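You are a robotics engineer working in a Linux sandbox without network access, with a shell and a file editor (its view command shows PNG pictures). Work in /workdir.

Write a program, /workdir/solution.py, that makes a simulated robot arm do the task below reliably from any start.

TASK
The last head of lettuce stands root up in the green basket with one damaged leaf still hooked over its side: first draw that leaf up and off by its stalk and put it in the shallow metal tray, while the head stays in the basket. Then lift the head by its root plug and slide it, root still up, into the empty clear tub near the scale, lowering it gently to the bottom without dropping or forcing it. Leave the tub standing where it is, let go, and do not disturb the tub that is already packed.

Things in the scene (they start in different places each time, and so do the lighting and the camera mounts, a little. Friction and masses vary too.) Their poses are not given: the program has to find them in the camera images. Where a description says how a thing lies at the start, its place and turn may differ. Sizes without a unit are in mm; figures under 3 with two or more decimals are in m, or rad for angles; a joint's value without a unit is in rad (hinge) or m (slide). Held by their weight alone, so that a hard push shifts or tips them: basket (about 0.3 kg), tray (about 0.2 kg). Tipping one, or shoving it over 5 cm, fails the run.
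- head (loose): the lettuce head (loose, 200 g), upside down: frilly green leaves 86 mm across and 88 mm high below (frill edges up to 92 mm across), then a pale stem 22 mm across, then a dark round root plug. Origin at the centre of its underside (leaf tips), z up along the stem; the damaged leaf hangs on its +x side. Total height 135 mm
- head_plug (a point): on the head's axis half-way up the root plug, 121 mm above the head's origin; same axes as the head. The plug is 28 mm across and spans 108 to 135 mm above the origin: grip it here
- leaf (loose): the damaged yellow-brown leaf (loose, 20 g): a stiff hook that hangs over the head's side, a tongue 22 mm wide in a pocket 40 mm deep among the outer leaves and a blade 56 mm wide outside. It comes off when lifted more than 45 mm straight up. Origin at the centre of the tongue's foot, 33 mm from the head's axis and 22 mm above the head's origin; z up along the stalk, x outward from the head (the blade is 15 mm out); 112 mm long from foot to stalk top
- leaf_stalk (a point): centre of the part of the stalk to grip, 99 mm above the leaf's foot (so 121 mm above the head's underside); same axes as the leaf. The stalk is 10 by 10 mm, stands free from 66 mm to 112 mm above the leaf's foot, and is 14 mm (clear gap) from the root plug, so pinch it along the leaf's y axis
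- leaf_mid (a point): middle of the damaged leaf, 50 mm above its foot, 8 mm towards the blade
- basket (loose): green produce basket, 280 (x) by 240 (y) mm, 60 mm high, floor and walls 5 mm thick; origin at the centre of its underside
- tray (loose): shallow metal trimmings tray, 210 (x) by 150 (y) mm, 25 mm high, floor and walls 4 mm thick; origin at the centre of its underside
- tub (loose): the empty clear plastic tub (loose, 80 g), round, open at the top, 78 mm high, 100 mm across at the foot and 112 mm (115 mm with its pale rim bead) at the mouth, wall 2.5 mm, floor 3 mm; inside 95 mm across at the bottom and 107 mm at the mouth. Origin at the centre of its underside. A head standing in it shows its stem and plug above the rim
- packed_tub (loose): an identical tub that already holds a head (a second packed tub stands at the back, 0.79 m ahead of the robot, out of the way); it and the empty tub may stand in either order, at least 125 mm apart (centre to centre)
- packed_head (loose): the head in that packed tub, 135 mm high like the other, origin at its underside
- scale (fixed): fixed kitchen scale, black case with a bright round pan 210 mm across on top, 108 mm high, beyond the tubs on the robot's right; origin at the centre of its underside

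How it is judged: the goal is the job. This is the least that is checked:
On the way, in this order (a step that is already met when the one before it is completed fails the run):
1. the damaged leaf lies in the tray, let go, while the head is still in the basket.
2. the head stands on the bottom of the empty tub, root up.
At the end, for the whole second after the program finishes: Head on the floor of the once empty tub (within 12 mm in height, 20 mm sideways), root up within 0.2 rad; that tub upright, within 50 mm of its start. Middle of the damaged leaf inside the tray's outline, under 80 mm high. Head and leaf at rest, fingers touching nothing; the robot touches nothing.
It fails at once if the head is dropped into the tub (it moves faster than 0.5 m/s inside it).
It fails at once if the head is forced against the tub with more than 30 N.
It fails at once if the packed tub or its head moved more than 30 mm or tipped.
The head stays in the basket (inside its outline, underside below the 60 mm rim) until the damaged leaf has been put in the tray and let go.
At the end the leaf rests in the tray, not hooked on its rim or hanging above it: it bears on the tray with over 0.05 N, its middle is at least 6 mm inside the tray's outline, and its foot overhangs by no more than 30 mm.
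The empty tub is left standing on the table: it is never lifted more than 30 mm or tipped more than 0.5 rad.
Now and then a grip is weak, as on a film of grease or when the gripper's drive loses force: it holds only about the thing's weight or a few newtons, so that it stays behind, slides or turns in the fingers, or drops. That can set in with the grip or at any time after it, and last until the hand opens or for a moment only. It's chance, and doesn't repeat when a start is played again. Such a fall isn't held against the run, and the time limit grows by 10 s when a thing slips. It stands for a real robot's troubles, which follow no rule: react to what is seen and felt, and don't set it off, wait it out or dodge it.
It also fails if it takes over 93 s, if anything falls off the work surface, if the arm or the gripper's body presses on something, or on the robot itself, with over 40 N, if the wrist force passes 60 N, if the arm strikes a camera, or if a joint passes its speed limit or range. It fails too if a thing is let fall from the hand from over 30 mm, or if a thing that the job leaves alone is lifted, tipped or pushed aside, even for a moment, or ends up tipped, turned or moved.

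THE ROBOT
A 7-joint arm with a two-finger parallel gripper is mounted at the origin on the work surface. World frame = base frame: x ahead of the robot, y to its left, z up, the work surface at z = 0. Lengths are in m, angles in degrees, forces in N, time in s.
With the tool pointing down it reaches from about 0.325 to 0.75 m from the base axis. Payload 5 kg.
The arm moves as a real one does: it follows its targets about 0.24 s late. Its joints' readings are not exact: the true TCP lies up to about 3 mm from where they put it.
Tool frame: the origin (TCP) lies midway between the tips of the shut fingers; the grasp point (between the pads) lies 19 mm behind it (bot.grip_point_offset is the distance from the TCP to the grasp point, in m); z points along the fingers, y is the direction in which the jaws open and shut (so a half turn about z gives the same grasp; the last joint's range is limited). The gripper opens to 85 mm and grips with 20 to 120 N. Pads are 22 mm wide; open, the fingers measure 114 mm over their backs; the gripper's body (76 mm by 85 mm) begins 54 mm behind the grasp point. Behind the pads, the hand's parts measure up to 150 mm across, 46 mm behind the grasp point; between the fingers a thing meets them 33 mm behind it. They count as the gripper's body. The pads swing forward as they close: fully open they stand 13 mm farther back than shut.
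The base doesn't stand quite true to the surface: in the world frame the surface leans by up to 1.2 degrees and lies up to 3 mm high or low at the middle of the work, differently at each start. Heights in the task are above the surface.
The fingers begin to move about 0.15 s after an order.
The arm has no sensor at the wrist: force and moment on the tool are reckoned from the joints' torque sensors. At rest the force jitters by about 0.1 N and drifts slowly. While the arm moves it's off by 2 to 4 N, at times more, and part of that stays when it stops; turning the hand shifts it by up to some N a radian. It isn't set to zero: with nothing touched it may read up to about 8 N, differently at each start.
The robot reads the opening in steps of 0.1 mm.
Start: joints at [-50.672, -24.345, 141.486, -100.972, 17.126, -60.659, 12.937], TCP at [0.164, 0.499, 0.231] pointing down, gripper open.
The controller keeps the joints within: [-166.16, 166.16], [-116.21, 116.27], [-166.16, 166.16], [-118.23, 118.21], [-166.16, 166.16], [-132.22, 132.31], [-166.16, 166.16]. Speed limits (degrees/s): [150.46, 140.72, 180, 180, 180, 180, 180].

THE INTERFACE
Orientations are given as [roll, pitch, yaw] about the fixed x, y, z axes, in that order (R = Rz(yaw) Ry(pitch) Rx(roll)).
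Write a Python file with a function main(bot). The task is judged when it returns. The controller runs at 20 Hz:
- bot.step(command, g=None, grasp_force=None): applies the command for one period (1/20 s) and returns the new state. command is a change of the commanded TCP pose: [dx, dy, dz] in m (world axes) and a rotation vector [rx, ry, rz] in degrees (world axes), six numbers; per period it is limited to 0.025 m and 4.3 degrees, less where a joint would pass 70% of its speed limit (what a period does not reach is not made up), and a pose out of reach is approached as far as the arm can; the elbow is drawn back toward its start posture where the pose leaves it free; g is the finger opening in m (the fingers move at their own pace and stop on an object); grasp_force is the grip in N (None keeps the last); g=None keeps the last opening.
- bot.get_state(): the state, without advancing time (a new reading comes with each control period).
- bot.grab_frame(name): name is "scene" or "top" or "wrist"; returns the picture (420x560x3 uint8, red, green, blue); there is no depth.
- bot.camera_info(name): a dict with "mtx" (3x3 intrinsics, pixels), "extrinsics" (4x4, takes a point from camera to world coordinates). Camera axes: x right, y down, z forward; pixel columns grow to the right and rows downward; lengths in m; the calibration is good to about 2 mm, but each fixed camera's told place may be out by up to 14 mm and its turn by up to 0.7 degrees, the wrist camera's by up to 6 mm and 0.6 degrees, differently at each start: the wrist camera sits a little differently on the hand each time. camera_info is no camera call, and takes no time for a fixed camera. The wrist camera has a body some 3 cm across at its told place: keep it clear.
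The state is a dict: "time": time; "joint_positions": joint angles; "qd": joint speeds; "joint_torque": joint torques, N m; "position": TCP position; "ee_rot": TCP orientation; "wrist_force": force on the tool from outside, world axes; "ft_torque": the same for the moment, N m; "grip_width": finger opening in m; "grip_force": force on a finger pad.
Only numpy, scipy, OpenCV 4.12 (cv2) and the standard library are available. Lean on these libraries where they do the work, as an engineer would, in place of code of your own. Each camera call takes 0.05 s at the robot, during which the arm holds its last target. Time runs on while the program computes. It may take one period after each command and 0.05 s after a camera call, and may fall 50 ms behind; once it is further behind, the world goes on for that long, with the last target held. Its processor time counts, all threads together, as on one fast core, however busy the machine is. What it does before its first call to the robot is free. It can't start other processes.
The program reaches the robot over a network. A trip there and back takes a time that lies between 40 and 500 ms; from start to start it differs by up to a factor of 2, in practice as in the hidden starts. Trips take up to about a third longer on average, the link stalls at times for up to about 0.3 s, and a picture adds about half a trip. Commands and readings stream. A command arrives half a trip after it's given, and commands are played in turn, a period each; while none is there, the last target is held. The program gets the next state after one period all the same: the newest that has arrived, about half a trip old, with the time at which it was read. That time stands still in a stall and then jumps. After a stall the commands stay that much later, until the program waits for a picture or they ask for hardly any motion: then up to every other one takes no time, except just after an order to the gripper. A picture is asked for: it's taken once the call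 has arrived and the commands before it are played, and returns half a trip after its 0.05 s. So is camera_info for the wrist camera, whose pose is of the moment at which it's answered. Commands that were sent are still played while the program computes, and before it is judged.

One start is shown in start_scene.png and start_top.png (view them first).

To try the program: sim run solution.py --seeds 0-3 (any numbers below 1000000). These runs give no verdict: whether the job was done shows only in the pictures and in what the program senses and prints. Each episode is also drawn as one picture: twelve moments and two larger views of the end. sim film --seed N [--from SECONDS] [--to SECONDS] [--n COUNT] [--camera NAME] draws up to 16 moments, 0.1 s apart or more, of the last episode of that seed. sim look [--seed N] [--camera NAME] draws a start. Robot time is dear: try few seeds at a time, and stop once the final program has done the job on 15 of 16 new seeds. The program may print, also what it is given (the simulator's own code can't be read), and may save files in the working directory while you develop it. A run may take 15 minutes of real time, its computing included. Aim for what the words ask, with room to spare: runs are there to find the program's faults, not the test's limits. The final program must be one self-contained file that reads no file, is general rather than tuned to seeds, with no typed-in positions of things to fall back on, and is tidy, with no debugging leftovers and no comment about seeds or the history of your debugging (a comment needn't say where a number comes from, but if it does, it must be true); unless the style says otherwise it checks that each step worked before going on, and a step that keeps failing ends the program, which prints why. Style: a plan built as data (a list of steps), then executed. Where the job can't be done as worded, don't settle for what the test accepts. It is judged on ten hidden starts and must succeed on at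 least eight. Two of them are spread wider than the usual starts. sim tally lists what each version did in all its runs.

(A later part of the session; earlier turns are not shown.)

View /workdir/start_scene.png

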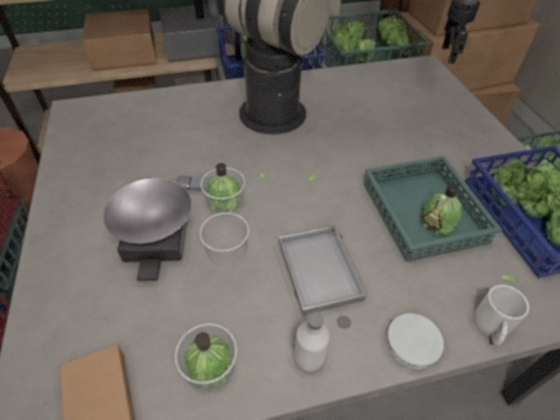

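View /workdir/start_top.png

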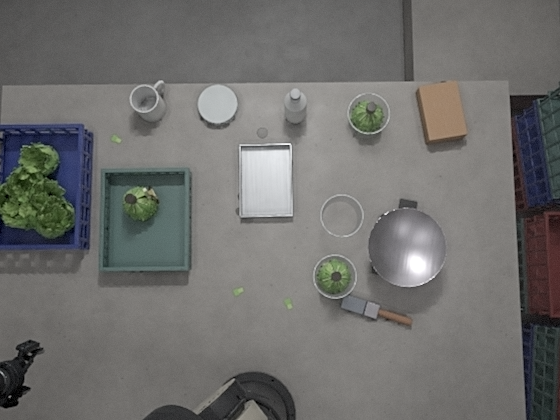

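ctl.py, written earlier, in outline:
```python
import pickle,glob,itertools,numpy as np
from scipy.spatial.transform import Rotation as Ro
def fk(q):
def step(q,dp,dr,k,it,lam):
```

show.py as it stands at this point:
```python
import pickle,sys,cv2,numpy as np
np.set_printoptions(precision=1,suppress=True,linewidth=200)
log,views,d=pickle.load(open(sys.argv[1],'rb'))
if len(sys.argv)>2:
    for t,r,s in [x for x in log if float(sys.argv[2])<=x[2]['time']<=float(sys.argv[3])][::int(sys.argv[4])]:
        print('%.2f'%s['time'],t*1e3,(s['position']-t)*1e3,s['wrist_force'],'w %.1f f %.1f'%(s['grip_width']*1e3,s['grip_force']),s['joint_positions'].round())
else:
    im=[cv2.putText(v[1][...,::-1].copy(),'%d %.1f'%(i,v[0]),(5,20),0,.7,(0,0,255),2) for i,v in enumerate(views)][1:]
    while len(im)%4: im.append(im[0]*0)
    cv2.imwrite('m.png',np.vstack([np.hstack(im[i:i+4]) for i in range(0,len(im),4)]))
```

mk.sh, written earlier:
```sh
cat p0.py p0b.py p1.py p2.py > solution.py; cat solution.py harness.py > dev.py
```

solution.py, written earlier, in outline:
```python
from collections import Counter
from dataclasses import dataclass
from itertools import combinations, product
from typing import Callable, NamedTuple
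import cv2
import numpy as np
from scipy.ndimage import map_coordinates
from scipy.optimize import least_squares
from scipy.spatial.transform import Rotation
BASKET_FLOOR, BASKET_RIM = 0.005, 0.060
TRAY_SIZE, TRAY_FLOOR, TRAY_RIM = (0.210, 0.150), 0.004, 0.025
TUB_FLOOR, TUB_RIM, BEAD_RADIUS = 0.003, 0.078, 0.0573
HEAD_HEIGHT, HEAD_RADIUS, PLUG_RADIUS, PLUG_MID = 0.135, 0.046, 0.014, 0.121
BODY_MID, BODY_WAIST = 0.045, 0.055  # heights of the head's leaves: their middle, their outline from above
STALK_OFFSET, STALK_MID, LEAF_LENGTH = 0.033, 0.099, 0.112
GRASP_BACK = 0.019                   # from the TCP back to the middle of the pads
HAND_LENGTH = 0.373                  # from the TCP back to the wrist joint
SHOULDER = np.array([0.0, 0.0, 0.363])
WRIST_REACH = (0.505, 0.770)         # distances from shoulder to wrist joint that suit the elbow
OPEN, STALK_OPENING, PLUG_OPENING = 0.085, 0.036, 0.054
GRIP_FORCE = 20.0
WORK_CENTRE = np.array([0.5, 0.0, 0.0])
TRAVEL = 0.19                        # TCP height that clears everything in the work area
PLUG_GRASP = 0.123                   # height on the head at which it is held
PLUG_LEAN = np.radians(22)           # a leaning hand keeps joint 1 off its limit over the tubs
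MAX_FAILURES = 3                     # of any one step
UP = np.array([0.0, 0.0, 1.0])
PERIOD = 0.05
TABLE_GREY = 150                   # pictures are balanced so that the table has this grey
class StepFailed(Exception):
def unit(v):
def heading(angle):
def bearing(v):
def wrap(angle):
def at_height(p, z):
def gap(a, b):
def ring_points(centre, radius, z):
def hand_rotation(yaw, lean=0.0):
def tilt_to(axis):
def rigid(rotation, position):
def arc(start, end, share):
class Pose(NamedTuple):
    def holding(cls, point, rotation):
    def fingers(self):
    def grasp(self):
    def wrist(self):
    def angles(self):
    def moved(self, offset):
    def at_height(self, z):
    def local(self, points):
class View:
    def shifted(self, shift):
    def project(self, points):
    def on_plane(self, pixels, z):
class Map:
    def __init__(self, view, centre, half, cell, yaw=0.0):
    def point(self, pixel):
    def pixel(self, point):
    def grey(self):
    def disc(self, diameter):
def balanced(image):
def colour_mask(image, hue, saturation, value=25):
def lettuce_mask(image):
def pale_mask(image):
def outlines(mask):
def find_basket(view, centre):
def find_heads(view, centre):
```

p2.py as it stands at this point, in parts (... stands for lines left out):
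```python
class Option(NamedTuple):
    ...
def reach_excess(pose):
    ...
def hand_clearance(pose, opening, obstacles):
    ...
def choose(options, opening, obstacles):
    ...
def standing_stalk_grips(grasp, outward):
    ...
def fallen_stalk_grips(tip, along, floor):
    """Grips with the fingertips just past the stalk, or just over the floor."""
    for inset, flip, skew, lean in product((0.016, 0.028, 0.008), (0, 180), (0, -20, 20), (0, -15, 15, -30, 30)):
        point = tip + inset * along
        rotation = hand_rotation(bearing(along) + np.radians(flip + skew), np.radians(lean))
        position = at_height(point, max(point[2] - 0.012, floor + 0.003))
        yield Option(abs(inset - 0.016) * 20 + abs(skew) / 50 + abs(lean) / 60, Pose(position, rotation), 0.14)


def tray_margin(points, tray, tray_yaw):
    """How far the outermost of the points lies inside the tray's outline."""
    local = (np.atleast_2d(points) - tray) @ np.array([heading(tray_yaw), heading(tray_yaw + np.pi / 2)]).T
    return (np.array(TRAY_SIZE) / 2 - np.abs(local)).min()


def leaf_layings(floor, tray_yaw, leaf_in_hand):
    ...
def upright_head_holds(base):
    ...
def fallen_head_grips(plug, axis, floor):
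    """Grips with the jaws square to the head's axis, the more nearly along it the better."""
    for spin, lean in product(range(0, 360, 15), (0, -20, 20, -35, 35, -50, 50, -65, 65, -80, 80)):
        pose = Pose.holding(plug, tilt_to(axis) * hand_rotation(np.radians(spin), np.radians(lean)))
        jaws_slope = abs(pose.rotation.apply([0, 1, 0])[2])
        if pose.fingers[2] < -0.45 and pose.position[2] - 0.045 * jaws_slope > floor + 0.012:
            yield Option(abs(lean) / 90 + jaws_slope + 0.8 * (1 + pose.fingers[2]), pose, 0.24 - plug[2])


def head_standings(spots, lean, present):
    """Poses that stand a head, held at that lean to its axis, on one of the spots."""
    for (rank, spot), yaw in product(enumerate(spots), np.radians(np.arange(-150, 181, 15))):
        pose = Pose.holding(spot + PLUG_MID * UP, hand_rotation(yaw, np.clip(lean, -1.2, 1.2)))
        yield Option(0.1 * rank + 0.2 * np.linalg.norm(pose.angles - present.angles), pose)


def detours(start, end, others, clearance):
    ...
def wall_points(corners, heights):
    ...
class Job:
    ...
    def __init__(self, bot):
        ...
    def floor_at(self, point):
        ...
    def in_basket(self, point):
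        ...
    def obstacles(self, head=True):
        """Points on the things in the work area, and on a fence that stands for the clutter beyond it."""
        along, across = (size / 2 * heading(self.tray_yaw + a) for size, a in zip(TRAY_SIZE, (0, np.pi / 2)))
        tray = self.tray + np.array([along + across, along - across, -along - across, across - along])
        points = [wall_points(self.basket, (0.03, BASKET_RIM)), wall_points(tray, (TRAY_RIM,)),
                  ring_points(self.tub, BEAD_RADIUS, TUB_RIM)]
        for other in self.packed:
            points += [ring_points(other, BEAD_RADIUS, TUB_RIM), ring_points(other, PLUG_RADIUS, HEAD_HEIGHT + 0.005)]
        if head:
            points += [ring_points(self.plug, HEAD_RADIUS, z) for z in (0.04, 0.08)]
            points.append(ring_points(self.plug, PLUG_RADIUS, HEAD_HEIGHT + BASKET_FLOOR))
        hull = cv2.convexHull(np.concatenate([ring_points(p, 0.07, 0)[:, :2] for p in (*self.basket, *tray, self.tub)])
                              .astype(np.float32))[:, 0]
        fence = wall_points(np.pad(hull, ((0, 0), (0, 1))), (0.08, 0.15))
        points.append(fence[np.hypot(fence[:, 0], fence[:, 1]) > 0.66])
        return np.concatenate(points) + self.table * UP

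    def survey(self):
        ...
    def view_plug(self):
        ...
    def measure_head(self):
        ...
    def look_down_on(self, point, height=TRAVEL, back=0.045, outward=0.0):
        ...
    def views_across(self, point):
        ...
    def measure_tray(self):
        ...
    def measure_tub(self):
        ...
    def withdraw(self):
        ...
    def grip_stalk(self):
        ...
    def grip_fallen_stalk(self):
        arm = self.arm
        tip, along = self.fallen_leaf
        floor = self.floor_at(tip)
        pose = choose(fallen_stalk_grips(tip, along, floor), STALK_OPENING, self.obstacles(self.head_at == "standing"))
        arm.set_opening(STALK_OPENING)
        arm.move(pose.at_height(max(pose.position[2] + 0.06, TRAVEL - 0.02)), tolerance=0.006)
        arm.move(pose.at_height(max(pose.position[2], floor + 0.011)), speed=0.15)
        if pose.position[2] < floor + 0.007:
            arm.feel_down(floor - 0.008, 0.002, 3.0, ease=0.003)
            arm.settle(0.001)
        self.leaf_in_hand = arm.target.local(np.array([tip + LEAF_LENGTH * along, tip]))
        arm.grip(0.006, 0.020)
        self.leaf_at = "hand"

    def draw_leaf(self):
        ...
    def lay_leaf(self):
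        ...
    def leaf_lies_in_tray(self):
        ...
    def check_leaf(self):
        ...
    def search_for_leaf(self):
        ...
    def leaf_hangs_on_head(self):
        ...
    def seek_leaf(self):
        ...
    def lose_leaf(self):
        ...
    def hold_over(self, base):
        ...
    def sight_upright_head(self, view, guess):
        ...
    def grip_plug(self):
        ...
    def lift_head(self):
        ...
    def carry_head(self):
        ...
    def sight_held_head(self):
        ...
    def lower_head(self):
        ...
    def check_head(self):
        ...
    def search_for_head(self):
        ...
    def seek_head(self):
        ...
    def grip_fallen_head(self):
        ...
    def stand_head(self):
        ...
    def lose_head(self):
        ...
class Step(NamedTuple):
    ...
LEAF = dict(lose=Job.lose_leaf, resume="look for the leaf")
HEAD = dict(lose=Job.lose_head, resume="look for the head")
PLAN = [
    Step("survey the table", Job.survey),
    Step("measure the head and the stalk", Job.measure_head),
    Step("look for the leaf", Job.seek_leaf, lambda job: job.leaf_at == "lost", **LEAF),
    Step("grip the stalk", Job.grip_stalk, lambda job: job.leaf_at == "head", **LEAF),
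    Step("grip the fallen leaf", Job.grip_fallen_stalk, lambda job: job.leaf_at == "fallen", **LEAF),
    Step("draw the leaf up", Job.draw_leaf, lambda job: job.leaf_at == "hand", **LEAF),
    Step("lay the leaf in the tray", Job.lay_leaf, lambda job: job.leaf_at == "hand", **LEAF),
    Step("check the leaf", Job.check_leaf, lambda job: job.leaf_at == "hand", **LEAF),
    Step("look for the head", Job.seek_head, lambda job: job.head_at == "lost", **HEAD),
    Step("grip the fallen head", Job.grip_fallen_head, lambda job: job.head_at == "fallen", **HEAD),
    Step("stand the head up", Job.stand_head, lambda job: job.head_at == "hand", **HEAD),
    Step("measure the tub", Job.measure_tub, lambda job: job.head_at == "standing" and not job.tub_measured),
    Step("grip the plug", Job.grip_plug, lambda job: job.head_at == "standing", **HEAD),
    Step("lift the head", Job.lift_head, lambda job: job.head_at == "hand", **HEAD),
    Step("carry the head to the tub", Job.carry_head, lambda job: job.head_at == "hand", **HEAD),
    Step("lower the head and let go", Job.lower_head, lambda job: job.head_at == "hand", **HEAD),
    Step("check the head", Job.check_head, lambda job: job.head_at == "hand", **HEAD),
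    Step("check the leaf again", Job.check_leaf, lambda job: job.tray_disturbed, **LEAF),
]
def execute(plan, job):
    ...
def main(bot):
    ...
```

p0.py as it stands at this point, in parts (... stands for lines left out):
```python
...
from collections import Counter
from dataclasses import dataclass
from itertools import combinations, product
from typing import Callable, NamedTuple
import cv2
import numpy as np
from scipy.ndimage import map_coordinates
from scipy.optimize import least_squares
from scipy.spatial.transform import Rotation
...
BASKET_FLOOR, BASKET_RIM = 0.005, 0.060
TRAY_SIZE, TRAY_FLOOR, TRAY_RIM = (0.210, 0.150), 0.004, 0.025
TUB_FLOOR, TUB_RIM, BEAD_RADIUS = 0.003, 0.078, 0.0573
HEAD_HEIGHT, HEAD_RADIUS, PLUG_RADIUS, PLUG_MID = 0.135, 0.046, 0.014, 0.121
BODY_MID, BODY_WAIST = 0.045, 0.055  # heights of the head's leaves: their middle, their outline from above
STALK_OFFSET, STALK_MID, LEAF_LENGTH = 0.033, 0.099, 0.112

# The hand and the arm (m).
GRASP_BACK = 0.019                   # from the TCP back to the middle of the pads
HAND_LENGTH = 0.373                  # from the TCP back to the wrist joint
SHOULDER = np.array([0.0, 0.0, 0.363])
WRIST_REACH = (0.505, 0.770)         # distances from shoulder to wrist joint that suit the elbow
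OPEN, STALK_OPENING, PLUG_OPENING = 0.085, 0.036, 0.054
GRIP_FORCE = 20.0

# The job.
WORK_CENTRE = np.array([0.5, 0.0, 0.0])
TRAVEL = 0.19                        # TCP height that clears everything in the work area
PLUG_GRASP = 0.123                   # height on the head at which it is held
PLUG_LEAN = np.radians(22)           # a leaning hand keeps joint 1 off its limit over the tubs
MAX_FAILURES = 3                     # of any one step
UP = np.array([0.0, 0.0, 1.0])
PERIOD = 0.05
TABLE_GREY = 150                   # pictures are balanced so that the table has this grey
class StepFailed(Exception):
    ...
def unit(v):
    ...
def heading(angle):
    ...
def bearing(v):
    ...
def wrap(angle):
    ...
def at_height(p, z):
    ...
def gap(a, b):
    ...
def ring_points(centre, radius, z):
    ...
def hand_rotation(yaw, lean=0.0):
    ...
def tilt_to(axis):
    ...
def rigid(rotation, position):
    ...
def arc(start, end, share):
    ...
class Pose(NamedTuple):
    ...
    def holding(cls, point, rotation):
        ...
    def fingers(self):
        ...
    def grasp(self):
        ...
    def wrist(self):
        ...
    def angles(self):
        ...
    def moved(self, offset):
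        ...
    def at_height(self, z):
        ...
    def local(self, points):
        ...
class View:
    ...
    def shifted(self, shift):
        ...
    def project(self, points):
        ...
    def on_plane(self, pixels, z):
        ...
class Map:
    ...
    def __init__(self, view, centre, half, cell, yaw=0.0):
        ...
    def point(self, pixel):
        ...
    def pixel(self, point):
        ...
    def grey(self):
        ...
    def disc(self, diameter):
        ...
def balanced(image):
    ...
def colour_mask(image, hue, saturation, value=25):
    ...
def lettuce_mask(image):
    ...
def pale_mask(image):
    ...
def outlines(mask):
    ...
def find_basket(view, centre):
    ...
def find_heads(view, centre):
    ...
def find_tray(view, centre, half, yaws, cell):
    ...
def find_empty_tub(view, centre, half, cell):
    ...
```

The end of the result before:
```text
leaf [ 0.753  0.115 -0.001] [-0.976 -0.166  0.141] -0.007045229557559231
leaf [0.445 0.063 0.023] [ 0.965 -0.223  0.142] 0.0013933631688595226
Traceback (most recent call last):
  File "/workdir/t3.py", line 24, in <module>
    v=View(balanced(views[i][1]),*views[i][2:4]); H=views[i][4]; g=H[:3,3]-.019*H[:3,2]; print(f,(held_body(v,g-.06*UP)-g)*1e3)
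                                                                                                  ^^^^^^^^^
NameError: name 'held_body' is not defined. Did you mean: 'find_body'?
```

```bash
cd /workdir; cat > dry.py <<'E'
import ctl,sys,io,contextlib,time
from solution import *
import solution as so
from multiprocessing import Pool
class Bot:
    def __init__(s): s.q=ctl.Q0.copy(); s.t=0; s.w=.085; s.qs=[]; s.obj=.01; s.mz=9
    def get_state(s):
        p,R,_,ps=ctl.fk(s.q); s.mz=min(s.mz,ps[3][2])
        return dict(time=s.t,position=p,ee_rot=Rotation.from_matrix(R).as_euler('xyz',degrees=True),wrist_force=np.zeros(3),grip_width=s.w,grip_force=20)
    def camera_info(s,n): return dict(mtx=np.eye(3),extrinsics=np.eye(4))
    def grab_frame(s,n): return np.zeros((8,8,3),np.uint8)
    def step(s,c,g=None,grasp_force=None):
        assert np.linalg.norm(c[:3])<.0251 and np.linalg.norm(c[3:])<4.31,c
        if g is not None: s.w=max(g,s.obj)
        s.q=ctl.step(s.q,c[:3],Rotation.from_rotvec(c[3:],degrees=True),.025,3,1e-4,(0,1,1,1,1,1,0)); s.t+=.05; s.qs.append(s.q); return s.get_state()
def run(seed):
    r=np.random.default_rng(seed); U=r.uniform; b=Bot(); j=Job(b); j.table=0
    c=np.array([U(.42,.67),U(.11,.32),.06]); j.basket=c+np.array([[.14,.12,0],[.14,-.12,0],[-.14,-.12,0],[-.14,.12,0]])
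    while 1:
        h=at_height(c+[U(-.06,.06),U(-.045,.045),0],.14)
        if .41<np.hypot(*h[:2])<.74: break
        c=c*[.99,.99,1] if np.hypot(*h[:2])>.6 else c
    j.plug=j.head_start=h; j.stalk=h+.042*heading(U(-1.2,1.2)); j.tray=np.array([U(.39,.69),min(U(-.16,.04),c[1]-.21),.025]); j.tray_yaw=U(-.12,.12)
    while 1:
        j.tub=np.array([U(.33,.7),U(-.4,-.13),.078]); p=np.array([U(.33,.7),U(-.35,-.13),.05])
        if gap(p,j.tub)>.125 and .44<np.hypot(*j.tub[:2])<.73 and max(tray_margin(x,j.tray,j.tray_yaw) for x in (p,j.tub))<-.065: break
    j.packed=[p,np.array([.8,-.31,.05])]
    so.find_plug=lambda v,g:g; so.find_tray=lambda *a:(j.tray,j.tray_yaw); so.measure_rim=lambda v,g:g
    j.sight_upright_head=lambda v,g:(g,0); j.sight_held_head=lambda:-.068*UP
    steps=[j.view_plug,j.grip_stalk,j.draw_leaf]
    f=arc(h,j.tub,U(0,.6))+[U(-.04,.04),U(-.04,.04),0]
    if MODE=='leaf':
        a=heading(U(-np.pi,np.pi)); f=arc(h,j.tray,U(.25,.7))
        j.fallen_leaf=(at_height(f-.05*a,.008),a); steps+=[lambda:j.views_across(f),j.grip_fallen_stalk,j.draw_leaf]
    def big(): b.obj=.028
    steps+=[j.lay_leaf,j.measure_tray,j.measure_tub,big,j.grip_plug,j.lift_head]
    if MODE=='head':
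        a=unit(heading(U(-np.pi,np.pi))+U(-.2,.6)*UP); j.fallen_head=(at_height(f,.055)+.076*a,a)
        steps+=[j.withdraw,lambda:j.views_across(f),j.grip_fallen_head,j.stand_head,j.grip_plug,j.lift_head]
    steps+=[j.carry_head,j.lower_head]
    if MODE=='leaf': steps=steps[:7]
    out=[]; s0=j.arm.settle
    def settle(t):
        e=np.linalg.norm(j.arm.position-j.arm.target.position); ok=s0(t)
        if not ok: out.append('%s lost %.0f'%(st.__name__,e*1e3))
        return ok
    j.arm.settle=settle
    def ch(*a):
        t=time.process_time(); p=C0(*a); t=time.process_time()-t
        if t>.25: out.append('cpu %.2f'%t)
        if st.__name__=='lay_leaf' and MODE=='nom':
            ft,tp=p.rotation.apply(j.leaf_in_hand); inc=np.degrees(np.arccos(unit(tp-ft)[2]))
            if inc<48 or not -135<np.degrees(p.angles[3])<-65: out.append('incl %.0f yaw %.0f'%(inc,np.degrees(p.angles[3])))
        return p
    so.choose=ch
    for st in steps:
        try:
            with contextlib.redirect_stdout(io.StringIO()): st()
        except StepFailed as e: out.append('FAIL %s %s'%(st.__name__,e)); break
    if b.mz<.3: out.append('elbow %.2f'%b.mz)
    return seed,round(b.t),h[:2].round(2),j.tray[:2].round(2),j.tub[:2].round(2),out
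C0=choose; MODE=sys.argv[1]
with Pool(4) as P: R=P.map(run,range(int(sys.argv[2])))
for r in R:
    if r[-1]: print(*r)
print(MODE,'t',np.mean([r[1] for r in R]),'fail',sum('FAIL' in str(r[-1]) for r in R))
E
export OMP_NUM_THREADS=1; python3 dry.py nom 80; python3 dry.py head 40; python3 dry.py leaf 40
```

```text
9 45 [0.65 0.2 ] [ 0.66 -0.04] [ 0.34 -0.28] ['incl 43 yaw -100']
10 44 [0.7  0.12] [ 0.43 -0.06] [ 0.52 -0.31] ['incl 42 yaw -110']
11 42 [0.46 0.17] [ 0.67 -0.15] [ 0.58 -0.33] ['incl 58 yaw -60']
13 44 [0.67 0.27] [ 0.67 -0.04] [ 0.36 -0.28] ['incl 50 yaw -60']
14 43 [0.65 0.22] [ 0.55 -0.02] [ 0.5  -0.25] ['incl 43 yaw -110']
19 41 [0.5  0.26] [ 0.61 -0.  ] [ 0.45 -0.15] ['incl 58 yaw -60']
21 43 [0.64 0.2 ] [ 0.68 -0.08] [ 0.68 -0.22] ['incl 50 yaw -60']
22 43 [0.46 0.17] [ 0.69 -0.06] [ 0.51 -0.31] ['incl 51 yaw -50']
30 46 [0.43 0.21] [ 0.65 -0.09] [ 0.37 -0.36] ['incl 58 yaw -60']
32 44 [0.45 0.21] [0.68 0.02] [ 0.64 -0.28] ['incl 58 yaw -60']
34 42 [0.39 0.31] [0.63 0.02] [ 0.52 -0.14] ['incl 58 yaw -60']
39 44 [0.5  0.21] [ 0.63 -0.13] [ 0.65 -0.33] ['incl 58 yaw -60']
40 44 [0.66 0.22] [ 0.67 -0.06] [ 0.55 -0.2 ] ['incl 50 yaw -60']
42 44 [0.66 0.22] [ 0.68 -0.01] [ 0.38 -0.28] ['incl 51 yaw -50']
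44 43 [0.44 0.21] [ 0.65 -0.13] [ 0.41 -0.32] ['incl 58 yaw -60']
52 43 [0.58 0.19] [ 0.68 -0.08] [ 0.42 -0.14] ['incl 58 yaw -60']
56 44 [0.66 0.13] [ 0.46 -0.1 ] [ 0.46 -0.35] ['incl 43 yaw -120']
61 43 [0.53 0.29] [0.69 0.04] [ 0.4  -0.21] ['incl 51 yaw -50']
62 45 [0.61 0.25] [ 0.67 -0.06] [ 0.37 -0.25] ['incl 50 yaw -50']
69 43 [0.61 0.24] [ 0.64 -0.05] [ 0.69 -0.21] ['incl 58 yaw -60']
74 44 [0.66 0.23] [ 0.55 -0.16] [ 0.63 -0.34] ['incl 42 yaw -120']
nom t 43.525 fail 0
1 28 [0.51 0.35] [0.52 0.01] [ 0.53 -0.39] ['FAIL grip_fallen_head no pose is both within reach and clear']
2 65 [0.52 0.14] [ 0.61 -0.12] [ 0.37 -0.37] ['grip_fallen_head lost 3']
3 64 [0.48 0.17] [ 0.52 -0.06] [ 0.6  -0.37] ['grip_plug lost 4']
6 30 [0.54 0.17] [ 0.58 -0.03] [ 0.58 -0.37] ['FAIL grip_fallen_head no pose is both within reach and clear']
9 29 [0.65 0.2 ] [ 0.66 -0.04] [ 0.34 -0.28] ['FAIL grip_fallen_head no pose is both within reach and clear']
14 28 [0.65 0.22] [ 0.55 -0.02] [ 0.5  -0.25] ['FAIL grip_fallen_head no pose is both within reach and clear']
15 66 [0.57 0.24] [ 0.43 -0.02] [ 0.61 -0.19] ['stand_head lost 1']
20 63 [0.44 0.21] [ 0.41 -0.14] [ 0.46 -0.3 ] ['stand_head lost 27']
22 63 [0.46 0.17] [ 0.69 -0.06] [ 0.51 -0.31] ['grip_plug lost 14']
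24 67 [0.51 0.2 ] [ 0.56 -0.01] [ 0.5  -0.28] ['grip_plug lost 1']
25 25 [0.43 0.1 ] [ 0.45 -0.1 ] [ 0.56 -0.28] ['FAIL grip_fallen_head no pose is both within reach and clear']
27 64 [0.55 0.16] [ 0.63 -0.16] [ 0.44 -0.15] ['grip_fallen_head lost 11', 'stand_head lost 5']
28 27 [0.66 0.25] [0.49 0.02] [ 0.4  -0.26] ['FAIL grip_fallen_head no pose is both within reach and clear']
29 66 [0.43 0.2 ] [ 0.4  -0.08] [ 0.34 -0.34] ['grip_fallen_head lost 28']
31 62 [0.67 0.12] [ 0.4  -0.15] [ 0.57 -0.13] ['stand_head lost 1']
33 64 [0.58 0.21] [ 0.5  -0.01] [ 0.37 -0.31] ['stand_head lost 27']
36 28 [0.51 0.18] [ 0.54 -0.05] [ 0.67 -0.23] ['FAIL grip_fallen_head no pose is both within reach and clear']
37 27 [0.54 0.27] [0.53 0.04] [ 0.4  -0.37] ['FAIL grip_fallen_head no pose is both within reach and clear']
39 29 [0.5  0.21] [ 0.63 -0.13] [ 0.65 -0.33] ['FAIL grip_fallen_head no pose is both within reach and clear']
head t 55.325 fail 9
0 15 [0.52 0.12] [ 0.66 -0.04] [ 0.65 -0.25] ['FAIL grip_fallen_stalk no pose is both within reach and clear']
2 14 [0.52 0.14] [ 0.61 -0.12] [ 0.37 -0.37] ['FAIL grip_fallen_stalk no pose is both within reach and clear']
3 12 [0.48 0.17] [ 0.52 -0.06] [ 0.6  -0.37] ['FAIL grip_fallen_stalk no pose is both within reach and clear']
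6 16 [0.54 0.17] [ 0.58 -0.03] [ 0.58 -0.37] ['FAIL grip_fallen_stalk no pose is both within reach and clear']
10 14 [0.7  0.12] [ 0.43 -0.06] [ 0.52 -0.31] ['FAIL grip_fallen_stalk no pose is both within reach and clear']
13 12 [0.67 0.27] [ 0.67 -0.04] [ 0.36 -0.28] ['FAIL grip_fallen_stalk no pose is both within reach and clear']
16 14 [0.51 0.19] [ 0.4  -0.01] [ 0.39 -0.21] ['FAIL grip_fallen_stalk no pose is both within reach and clear']
17 13 [0.64 0.13] [ 0.51 -0.07] [ 0.6 -0.4] ['FAIL grip_fallen_stalk no pose is both within reach and clear']
20 12 [0.44 0.21] [ 0.41 -0.14] [ 0.46 -0.3 ] ['FAIL grip_fallen_stalk no pose is both within reach and clear']
25 12 [0.43 0.1 ] [ 0.45 -0.1 ] [ 0.56 -0.28] ['FAIL grip_fallen_stalk no pose is both within reach and clear']
32 14 [0.45 0.21] [0.68 0.02] [ 0.64 -0.28] ['FAIL grip_fallen_stalk no pose is both within reach and clear']
33 14 [0.58 0.21] [ 0.5  -0.01] [ 0.37 -0.31] ['FAIL grip_fallen_stalk no pose is both within reach and clear']
36 14 [0.51 0.18] [ 0.54 -0.05] [ 0.67 -0.23] ['FAIL grip_fallen_stalk no pose is both within reach and clear']
38 16 [0.57 0.17] [ 0.4  -0.05] [ 0.49 -0.27] ['FAIL grip_fallen_stalk no pose is both within reach and clear']
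39 13 [0.5  0.21] [ 0.63 -0.13] [ 0.65 -0.33] ['FAIL grip_fallen_stalk no pose is both within reach and clear']
leaf t 28.1 fail 15
```

```bash
cd /workdir; python3 - <<'E'
s=open('p2.py').read()
a=s.index("    for inset, flip, skew, lean in"); b=s.index("def tray_margin")
s=s[:a]+'''    for flip, skew, lean, roll in product((0, 180), (0, -25, 25), (0, -18, 18, -35, 35), (0, -14, 14, -24, 24)):
        rotation = (hand_rotation(bearing(along) + np.radians(flip + skew), np.radians(lean))
                    * Rotation.from_rotvec([roll, 0, 0], degrees=True))
        for inset in (0.018, 0.034, 0.008):
            point = tip + inset * along
            pose = Pose(at_height(point, max(point[2], floor + 0.005)), rotation)
            depth = np.clip(point[2] - floor - 0.005, 0, 0.012)
            cost = abs(inset - 0.018) * 20 + abs(skew) / 50 + abs(lean) / 60 + abs(roll) / 15
            yield Option(cost, pose.moved(depth * pose.fingers), 0.14)


'''+s[b:]
s=s.replace("fence[np.hypot(fence[:, 0], fence[:, 1]) > 0.66]","fence[(np.hypot(fence[:, 0], fence[:, 1]) > 0.66) | (abs(fence[:, 1]) > 0.42)]")
s=s.replace("pose.position[2] < floor + 0.007","pose.position[2] < floor + 0.008")
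s=s.replace('''        arm.move(pose.at_height(max(pose.position[2], floor + 0.011)), speed=0.15)''','''        foot_room = 0.008 + 0.028 * np.hypot(*pose.fingers[:2])
        arm.move(pose.at_height(max(pose.position[2], floor + foot_room)), speed=0.15)''').replace("pose.position[2] < floor + 0.008","pose.position[2] < floor + foot_room").replace("arm.feel_down(floor - 0.008, 0.002, 3.0, ease=0.003)","arm.feel_down(pose.position[2] - 0.012, 0.002, 3.0, ease=0.002)")
open('p2.py','w').write(s)
s=open('p0.py').read()
s=s.replace("0.085, 0.036, 0.054","0.085, 0.030, 0.054")
open('p0.py','w').write(s)
s=open('dry.py').read()
s=s.replace('''        a=heading(U(-np.pi,np.pi)); f=arc(h,j.tray,U(.25,.7))
''','''        O=j.obstacles()
        while 1:
            a=heading(U(-np.pi,np.pi)); f=arc(h,j.tray,U(.1,.8))+[U(-.06,.06),U(-.06,.06),0]
            if all(np.hypot(*(O-(f+s*a))[:,:2].T).min()>w for s,w in ((-.05,.01),(-.025,.01),(0,.02),(.035,.03))): break
''')
s=s.replace('''        a=unit(heading(U(-np.pi,np.pi))+U(-.2,.6)*UP); j.fallen_head=(at_height(f,.055)+.076*a,a)
''','''        O=j.obstacles(False)
        while 1:
            a=unit(heading(U(-np.pi,np.pi))+U(-.1,.6)*UP); f=at_height(arc(h,j.tub,U(0,.7))+[U(-.04,.04),U(-.04,.04),0],.055)
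            if all(np.linalg.norm(O-(f+s*a),axis=1).min()>w for s,w in ((-.02,.044),(.01,.044),(.05,.015),(.08,.016))): break
        j.fallen_head=(f+.076*a,a)
''').replace("out.append('FAIL %s %s'%(st.__name__,e))","out.append('FAIL %s %s %s'%(st.__name__,str(e)[:12],(f.round(2),a.round(1),c.round(2))))")
open('dry.py','w').write(s)
E
sh mk.sh; export OMP_NUM_THREADS=1; python3 dry.py head 60; python3 dry.py leaf 60
```

```text
1 28 [0.51 0.35] [0.52 0.01] [ 0.53 -0.39] ['FAIL grip_fallen_head no pose is b (array([0.58, 0.14, 0.06]), array([ 1. , -0.3, -0. ]), array([0.55, 0.31, 0.06]))']
13 63 [0.67 0.27] [ 0.67 -0.04] [ 0.36 -0.28] ['stand_head lost 2']
20 63 [0.44 0.21] [ 0.41 -0.14] [ 0.46 -0.3 ] ['stand_head lost 20']
29 62 [0.43 0.2 ] [ 0.4  -0.08] [ 0.34 -0.34] ['stand_head lost 12']
31 66 [0.67 0.12] [ 0.4  -0.15] [ 0.57 -0.13] ['stand_head lost 4']
35 25 [0.56 0.25] [ 0.39 -0.07] [ 0.63 -0.16] ['FAIL grip_fallen_head no pose is b (array([0.59, 0.17, 0.06]), array([0.4, 0.9, 0. ]), array([0.5 , 0.21, 0.06]))']
36 67 [0.51 0.18] [ 0.54 -0.05] [ 0.67 -0.23] ['stand_head lost 2']
40 70 [0.66 0.22] [ 0.67 -0.06] [ 0.55 -0.2 ] ['grip_fallen_head lost 3']
44 62 [0.44 0.21] [ 0.65 -0.13] [ 0.41 -0.32] ['stand_head lost 48']
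46 72 [0.62 0.14] [ 0.42 -0.08] [ 0.35 -0.37] ['grip_fallen_head lost 38']
47 31 [0.6  0.23] [ 0.49 -0.12] [ 0.49 -0.37] ['FAIL grip_fallen_head no pose is b (array([0.61, 0.09, 0.06]), array([0.9, 0.4, 0.1]), array([0.61, 0.27, 0.06]))']
48 63 [0.52 0.25] [ 0.65 -0.04] [ 0.62 -0.34] ['grip_plug lost 2']
50 67 [0.62 0.33] [ 0.58 -0.15] [ 0.45 -0.37] ['stand_head lost 3']
51 37 [0.63 0.15] [ 0.46 -0.04] [ 0.49 -0.27] ['grip_fallen_head lost 73', 'grip_fallen_head lost 45', 'FAIL grip_fallen_head the arm cann (array([ 0.62, -0.  ,  0.06]), array([0.9, 0.4, 0.1]), array([0.66, 0.17, 0.06]))']
55 68 [0.59 0.27] [ 0.62 -0.02] [ 0.35 -0.31] ['grip_fallen_head lost 4']
head t 61.833333333333336 fail 4
0 15 [0.52 0.12] [ 0.66 -0.04] [ 0.65 -0.25] ['FAIL grip_fallen_stalk no pose is b (array([0.59, 0.1 , 0.08]), array([0.6, 0.8, 0. ]), array([0.58, 0.17, 0.06]))']
4 14 [0.71 0.18] [0.5 0. ] [ 0.49 -0.19] ['FAIL grip_fallen_stalk no pose is b (array([0.65, 0.15, 0.1 ]), array([-0.8,  0.6,  0. ]), array([0.66, 0.22, 0.06]))']
10 44 [0.7  0.12] [ 0.43 -0.06] [ 0.52 -0.31] ['grip_fallen_stalk lost 12']
17 13 [0.64 0.13] [ 0.51 -0.07] [ 0.6 -0.4] ['FAIL grip_fallen_stalk no pose is b (array([0.6 , 0.06, 0.13]), array([-0.8,  0.5,  0. ]), array([0.63, 0.14, 0.06]))']
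22 45 [0.46 0.17] [ 0.69 -0.06] [ 0.51 -0.31] ['lay_leaf lost 60']
38 44 [0.57 0.17] [ 0.4  -0.05] [ 0.49 -0.27] ['lay_leaf lost 16']
56 14 [0.66 0.13] [ 0.46 -0.1 ] [ 0.46 -0.35] ['FAIL grip_fallen_stalk no pose is b (array([0.63, 0.02, 0.09]), array([-1. ,  0.3,  0. ]), array([0.6 , 0.11, 0.06]))']
leaf t 35.96666666666667 fail 4
```

```bash
cd /workdir; sed -i 's/-65, 65, -80, 80))/-65, 65, -80, 80, -92, 92))/; s/np.clip(lean, -1.2, 1.2)/np.clip(lean, -1.35, 1.35)/' p2.py; sh mk.sh; sim run dev.py --seeds 3,8-12 | grep -v drawn
```

```text
seed 3: ran (48.09 s, 0.17 s of it while the program computed)
  peaks (forces smoothed over 0.04 s; joint_speed as a share of its limit): {'wrist_N': 7.37, 'joint_speed': 0.48}
  printed:
      0.4 s  survey the table: done
      7.0 s  measure the head and the stalk: done
     10.5 s  grip the stalk: done
     11.9 s  draw the leaf up: done
     20.1 s  lay the leaf in the tray: done
     22.3 s  check the leaf: done
     24.8 s  measure the tub: done
     30.8 s  grip the plug: done
     31.9 s  lift the head: done
     35.9 s  carry the head to the tub: done
      dbg hang [  0.383  -0.603 -68.677]
      dbg hang [ -0.011  -0.962 -70.087]
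      dbg touch True [-0.001 -0.162  0.217]
     45.8 s  lower the head and let go: done
      dbg final [-1.464 -2.909  0.   ] -0.7298519575676468
     46.6 s  check the head: done
    The leaf lies in the tray and the head stands in the tub.
    d/r_359_264.pkl qmin [-157.  -76.  120. -118.    1.  -70.  -53.] qmax [-51. -14. 153. -78.  54. -43. 141.] {'table': np.float64(-0.0029250611261152316), 'tub': array([ 0.544, -0.325,  0.075])}
seed 8: ran (49.81 s, 0.16 s of it while the program computed)
  peaks (forces smoothed over 0.04 s; joint_speed as a share of its limit): {'wrist_N': 15.96, 'joint_speed': 0.44}
  printed:
      0.5 s  survey the table: done
      8.0 s  measure the head and the stalk: done
     11.3 s  grip the stalk: done
     12.7 s  draw the leaf up: done
     21.1 s  lay the leaf in the tray: done
     23.2 s  check the leaf: done
     25.8 s  measure the tub: done
     31.6 s  grip the plug: done
     32.7 s  lift the head: done
     36.4 s  carry the head to the tub: done
      dbg hang [ -2.116  -2.052 -64.397]
      dbg hang [ -2.151  -2.179 -64.7  ]
      dbg touch True [ 0.113  0.124 -0.933]
     47.1 s  lower the head and let go: done
      dbg final [-0.363 -0.886  0.   ] 3.161106896546188
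     48.3 s  check the head: done
    The leaf lies in the tray and the head stands in the tub.
    d/r_505_232.pkl qmin [-157.  -73.  126. -107.    0.  -75.  -62.] qmax [-51. -24. 153. -77.  39. -43. 144.] {'table': np.float64(-0.0036113285721385236), 'tub': array([ 0.551, -0.324,  0.076])}
seed 9: ran (26.33 s, 0.08 s of it while the program computed)
  peaks (forces smoothed over 0.04 s; joint_speed as a share of its limit): {'wrist_N': 0.83, 'joint_speed': 0.39}
  printed:
      0.7 s  survey the table: done
      8.6 s  measure the head and the stalk: failed, the views of the root plug disagree
     16.8 s  measure the head and the stalk: failed, the views of the root plug disagree
     24.9 s  measure the head and the stalk: failed, the views of the root plug disagree
    Giving up: 'measure the head and the stalk' keeps failing (the views of the root plug disagree).
    d/r_627_229.pkl qmin [-131.  -53.  134. -101.   13.  -71.  -64.] qmax [-51. -24. 162. -70.  37. -61.  52.] {'tub': array([ 0.682, -0.185,  0.078])}
seed 10: ran (56.14 s, 0.22 s of it while the program computed)
  peaks (forces smoothed over 0.04 s; joint_speed as a share of its limit): {'wrist_N': 15.51, 'joint_speed': 0.41}
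  printed:
      0.6 s  survey the table: done
      9.2 s  measure the head and the stalk: done
     14.2 s  grip the stalk: done
     15.6 s  draw the leaf up: done
     25.8 s  lay the leaf in the tray: done
     28.3 s  check the leaf: done
     30.4 s  measure the tub: failed, the empty tub is not to be seen
     31.0 s  measure the tub: done
     36.6 s  grip the plug: done
     37.7 s  lift the head: done
     40.5 s  carry the head to the tub: done
      dbg hang [ -1.407  -1.799 -64.702]
      dbg hang [ -2.708  -2.629 -70.266]
      dbg touch True [ 0.154 -0.022 -3.633]
     53.7 s  lower the head and let go: done
      dbg final [ 0.219 -1.566  0.   ] 1.432904412241913
     54.6 s  check the head: done
    The leaf lies in the tray and the head stands in the tub.
    d/r_606_123.pkl qmin [-146.  -76.  123. -104.   -1.  -84.  -65.] qmax [-51. -24. 160. -58.  41. -39. 146.] {'table': np.float64(-0.006756330388071076), 'tub': array([ 0.6  , -0.26 ,  0.073])}
seed 11: ran (47.74 s, 0.15 s of it while the program computed)
  peaks (forces smoothed over 0.04 s; joint_speed as a share of its limit): {'wrist_N': 13.37, 'joint_speed': 0.45}
  printed:
      0.4 s  survey the table: done
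      7.5 s  measure the head and the stalk: done
     10.9 s  grip the stalk: done
     12.2 s  draw the leaf up: done
     20.3 s  lay the leaf in the tray: done
     22.4 s  check the leaf: done
     24.3 s  measure the tub: done
     30.4 s  grip the plug: done
     31.5 s  lift the head: done
     35.3 s  carry the head to the tub: done
      dbg hang [ -2.335  -1.164 -68.417]
      dbg hang [ -3.573  -1.214 -71.021]
      dbg touch True [-0.169 -0.031  0.639]
     45.5 s  lower the head and let go: done
      dbg final [-1.849 -0.161  0.   ] 1.224273473723829
     46.3 s  check the head: done
    The leaf lies in the tray and the head stands in the tub.
    d/r_554_265.pkl qmin [-148.  -80.  125. -117.    4.  -70.  -63.] qmax [-51. -21. 155. -70.  41. -48. 144.] {'table': np.float64(-0.009380452566822736), 'tub': array([ 0.329, -0.289,  0.071])}
seed 12: ran (46.52 s, 0.15 s of it while the program computed)
  peaks (forces smoothed over 0.04 s; joint_speed as a share of its limit): {'wrist_N': 11.27, 'joint_speed': 0.42}
  printed:
      0.5 s  survey the table: done
      8.6 s  measure the head and the stalk: done
     11.9 s  grip the stalk: done
     13.3 s  draw the leaf up: done
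     20.6 s  lay the leaf in the tray: done
     22.7 s  check the leaf: done
     24.8 s  measure the tub: done
     30.2 s  grip the plug: done
     31.4 s  lift the head: done
     34.5 s  carry the head to the tub: done
      dbg hang [  0.616  -3.003 -66.883]
      dbg hang [  0.594  -0.826 -69.5  ]
      dbg touch True [0.1   0.193 2.275]
     44.2 s  lower the head and let go: done
      dbg final [0.331 3.823 0.   ] 3.902086451344093
     45.0 s  check the head: done
    The leaf lies in the tray and the head stands in the tub.
    d/r_584_194.pkl qmin [-148.  -78.  131. -104.   -1.  -83.  -64.] qmax [-51. -24. 154. -73.  40. -46. 144.] {'table': np.float64(-9.359390399651512e-05), 'tub': array([ 0.673, -0.221,  0.082])}
6 run
```

```bash
cd /workdir; cat > t6.py <<'E'
from solution import *
import pickle
np.set_printoptions(precision=4,suppress=True)
L=lambda f:[View(*v[1:4]) for v in pickle.load(open(f,'rb'))[1]]
V=L('d/r_627_229.pkl'); g=np.array([.627,.229,.14]); ims=[]
for v in V[1:4]:
    g=find_plug(v,g); print(g); ims.append(cv2.circle(v.image[...,::-1].copy(),v.project(g).round().astype(int),3,(0,0,255),-1))
V=L('d/r_606_123.pkl'); ims+=[V[i].image[...,::-1] for i in (6,7,9,10,11)]
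V=L('d/r_554_265.pkl'); ims+=[V[i].image[...,::-1] for i in (5,8,9,10)]
cv2.imwrite('m.png',np.vstack([np.hstack(ims[i:i+4]) for i in range(0,12,4)]))
E
python3 t6.py; python3 show.py d/r_606_123.pkl 40.5 53.5 5 | cut -c1-80
```

View /workdir/m.png

```text
[0.6165 0.2213 0.14  ]
[0.6167 0.2219 0.14  ]
[0.5444 0.1746 0.14  ]
40.55 [ 600.5 -267.5  202.9] [0.6 1.  0.3] [5.5 4.1 0.1] w 27.5 f 19.9 [-144.  -
41.32 [ 600.5 -267.5  200.4] [-0.3 -0.1  2.5] [4.3 3.6 0.3] w 27.5 f 19.9 [-144.
41.57 [ 600.5 -267.5  187.9] [-0.1 -0.  15.1] [4.7 3.7 0.5] w 27.5 f 19.9 [-144.
41.82 [ 600.5 -267.5  175.4] [ 1.3  0.3 25.1] [4.8 4.1 0.8] w 27.5 f 19.9 [-144.
42.05 [ 600.5 -267.5  162.9] [ 0.5  0.7 25.8] [ 4.7  2.9 -0.9] w 27.5 f 19.9 [-1
42.30 [ 600.5 -267.5  150.4] [ 0.1 -0.  26.3] [5.6 3.2 0.1] w 27.5 f 19.9 [-144.
42.55 [ 600.5 -267.5  137.9] [ 0.2  0.1 26.7] [5.4 3.6 1.9] w 27.5 f 19.9 [-144.
42.81 [ 600.5 -267.5  127.9] [ 0.2  0.1 24.8] [5.1 4.6 1. ] w 27.5 f 19.9 [-145.
43.06 [ 600.5 -267.5  127.9] [ 0.1  0.1 12.4] [4.7 4.  1.2] w 27.5 f 19.9 [-145.
43.32 [ 600.5 -267.5  127.9] [-0.4 -0.2  1.4] [ 5.1  3.7 -0.1] w 27.5 f 19.9 [-1
44.08 [ 600.5 -267.5  127.9] [-0.1 -0.2  0.1] [5.1 3.4 0.7] w 27.5 f 19.9 [-145.
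44.31 [ 600.5 -267.5  120.4] [-0.   0.   7.6] [4.9 3.4 0.9] w 27.5 f 19.9 [-145.
44.57 [ 600.5 -267.5  112.9] [ 0.4  0.1 14.7] [4.2 3.3 0.6] w 27.5 f 19.9 [-145.
44.83 [ 600.5 -267.5  108.3] [ 0.5  0.7 12.8] [5.4 3.6 1.1] w 27.5 f 19.9 [-145.
45.08 [ 600.5 -267.5  108.3] [ 0. -0.  5.] [5.1 4.5 0.2] w 27.5 f 19.9 [-145.  -
45.33 [ 600.5 -267.5  108.3] [-0.2 -0.1  0.5] [4.8 3.6 1.3] w 27.5 f 19.9 [-145.
45.55 [ 600.5 -267.5  108.2] [0.1 0.1 0.3] [5.  3.3 1.3] w 27.5 f 19.9 [-145.  -
45.81 [ 600.5 -267.5  107.8] [-0.   0.2  0.6] [4.9 3.8 0.9] w 27.5 f 19.9 [-145.
46.03 [ 600.5 -267.5  107.4] [-0.3 -0.4  0.9] [4.1 3.7 0.5] w 27.5 f 19.9 [-145.
46.33 [ 600.5 -267.5  107. ] [-0.1 -0.   0.9] [4.6 3.1 1. ] w 27.5 f 19.9 [-145.
46.58 [ 600.5 -267.5  106.7] [-0.   0.   0.9] [4.8 3.4 0.5] w 27.5 f 19.9 [-145.
46.82 [ 600.5 -267.5  106.3] [-0.   0.   0.9] [5.2 3.5 0.8] w 27.5 f 19.9 [-145.
47.08 [ 600.5 -267.5  105.9] [0.  0.  0.9] [5.2 3.5 0.2] w 27.5 f 19.9 [-145.  -
47.33 [ 600.5 -267.5  105.5] [0.1 0.1 0.9] [4.9 3.8 0.1] w 27.5 f 19.9 [-145.  -
47.57 [ 600.5 -267.5  105.2] [0.1 0.1 0.9] [4.6 4.3 0.5] w 27.5 f 19.9 [-145.  -
47.83 [ 600.5 -267.5  104.8] [0.2 0.1 1. ] [4.5 4.2 0.9] w 27.5 f 19.9 [-145.  -
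48.03 [ 600.5 -267.5  104.4] [0.2 0.1 1.1] [4.1 4.1 0.8] w 27.5 f 19.9 [-145.  -
48.33 [ 600.5 -267.5  104. ] [0.2 0.1 1. ] [4.2 4.5 0.9] w 27.5 f 19.9 [-145.  -
48.54 [ 600.5 -267.5  103.7] [0.1 0.1 1.1] [4.1 4.2 0.4] w 27.5 f 19.9 [-145.  -
48.82 [ 600.5 -267.5  103.3] [0.1 0.1 0.9] [4.5 3.6 0.1] w 27.5 f 19.9 [-145.  -
49.08 [ 600.5 -267.5  102.9] [0.1 0.1 0.9] [4.6 3.7 0.5] w 27.5 f 19.9 [-145.  -
49.28 [ 600.5 -267.5  102.5] [0.1 0.1 1. ] [4.  3.5 0.8] w 27.5 f 19.9 [-145.  -
49.58 [ 600.5 -267.5  102.2] [0.1 0.1 1. ] [4.7 3.4 0.6] w 27.5 f 19.9 [-145.  -
49.83 [ 600.5 -267.5  101.8] [0.1 0.1 1. ] [5.2 3.7 0.8] w 27.5 f 19.9 [-145.  -
50.08 [ 600.5 -267.5  101.4] [0.1 0.1 1.1] [ 5.1  4.4 -0. ] w 27.5 f 19.9 [-145.
50.33 [ 600.5 -267.5  101. ] [0.2 0.  1.1] [ 5.1  4.  -0.2] w 27.5 f 19.9 [-145.
50.58 [ 600.5 -267.5  100.7] [0.2 0.3 1. ] [5.  4.9 0.4] w 27.5 f 19.9 [-145.  -
50.83 [ 600.5 -267.5  100.3] [0.1 0.1 0.9] [5.  3.8 0.6] w 27.5 f 19.9 [-145.  -
51.07 [ 600.5 -267.5   99.9] [0.1 0.  1. ] [4.9 3.7 0.1] w 27.5 f 19.9 [-145.  -
51.12 [ 600.5 -267.5   99.5] [0.1 0.1 1.3] [4.6 3.5 0. ] w 27.5 f 19.9 [-145.  -
51.57 [ 600.5 -267.5   99.2] [0. 0. 1.] [4.8 4.  0.8] w 27.5 f 19.9 [-145.  -53.
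51.81 [ 600.5 -267.5   98.8] [0.1 0.1 1.1] [4.4 3.9 1.2] w 27.5 f 19.9 [-145.  -
52.08 [ 600.5 -267.5   98.4] [0.1 0.  0.9] [5.5 3.9 4.7] w 27.5 f 20.2 [-145.  -
52.33 [ 600.5 -267.5  100.3] [ 0.3 -0.1 -1.1] [ 5.7  4.7 12.8] w 27.5 f 21.1 [-1
52.55 [ 600.5 -267.5  100.3] [ 0.3 -0.1 -1.1] [ 4.9  5.3 19.1] w 27.5 f 21.6 [-1
52.81 [ 600.5 -267.5  100.3] [-0.2  0.  -0.8] [5.3 4.3 4. ] w 54.4 f 0.0 [-145. 
53.01 [ 600.5 -267.5  111.3] [ -0.3  -0.3 -11.1] [5.4 4.  3.3] w 60.0 f 0.0 [-14
53.32 [ 600.5 -267.5  145.2] [ -0.4  -0.4 -44.7] [5.8 4.4 3.2] w 60.0 f 0.0 [-14
```

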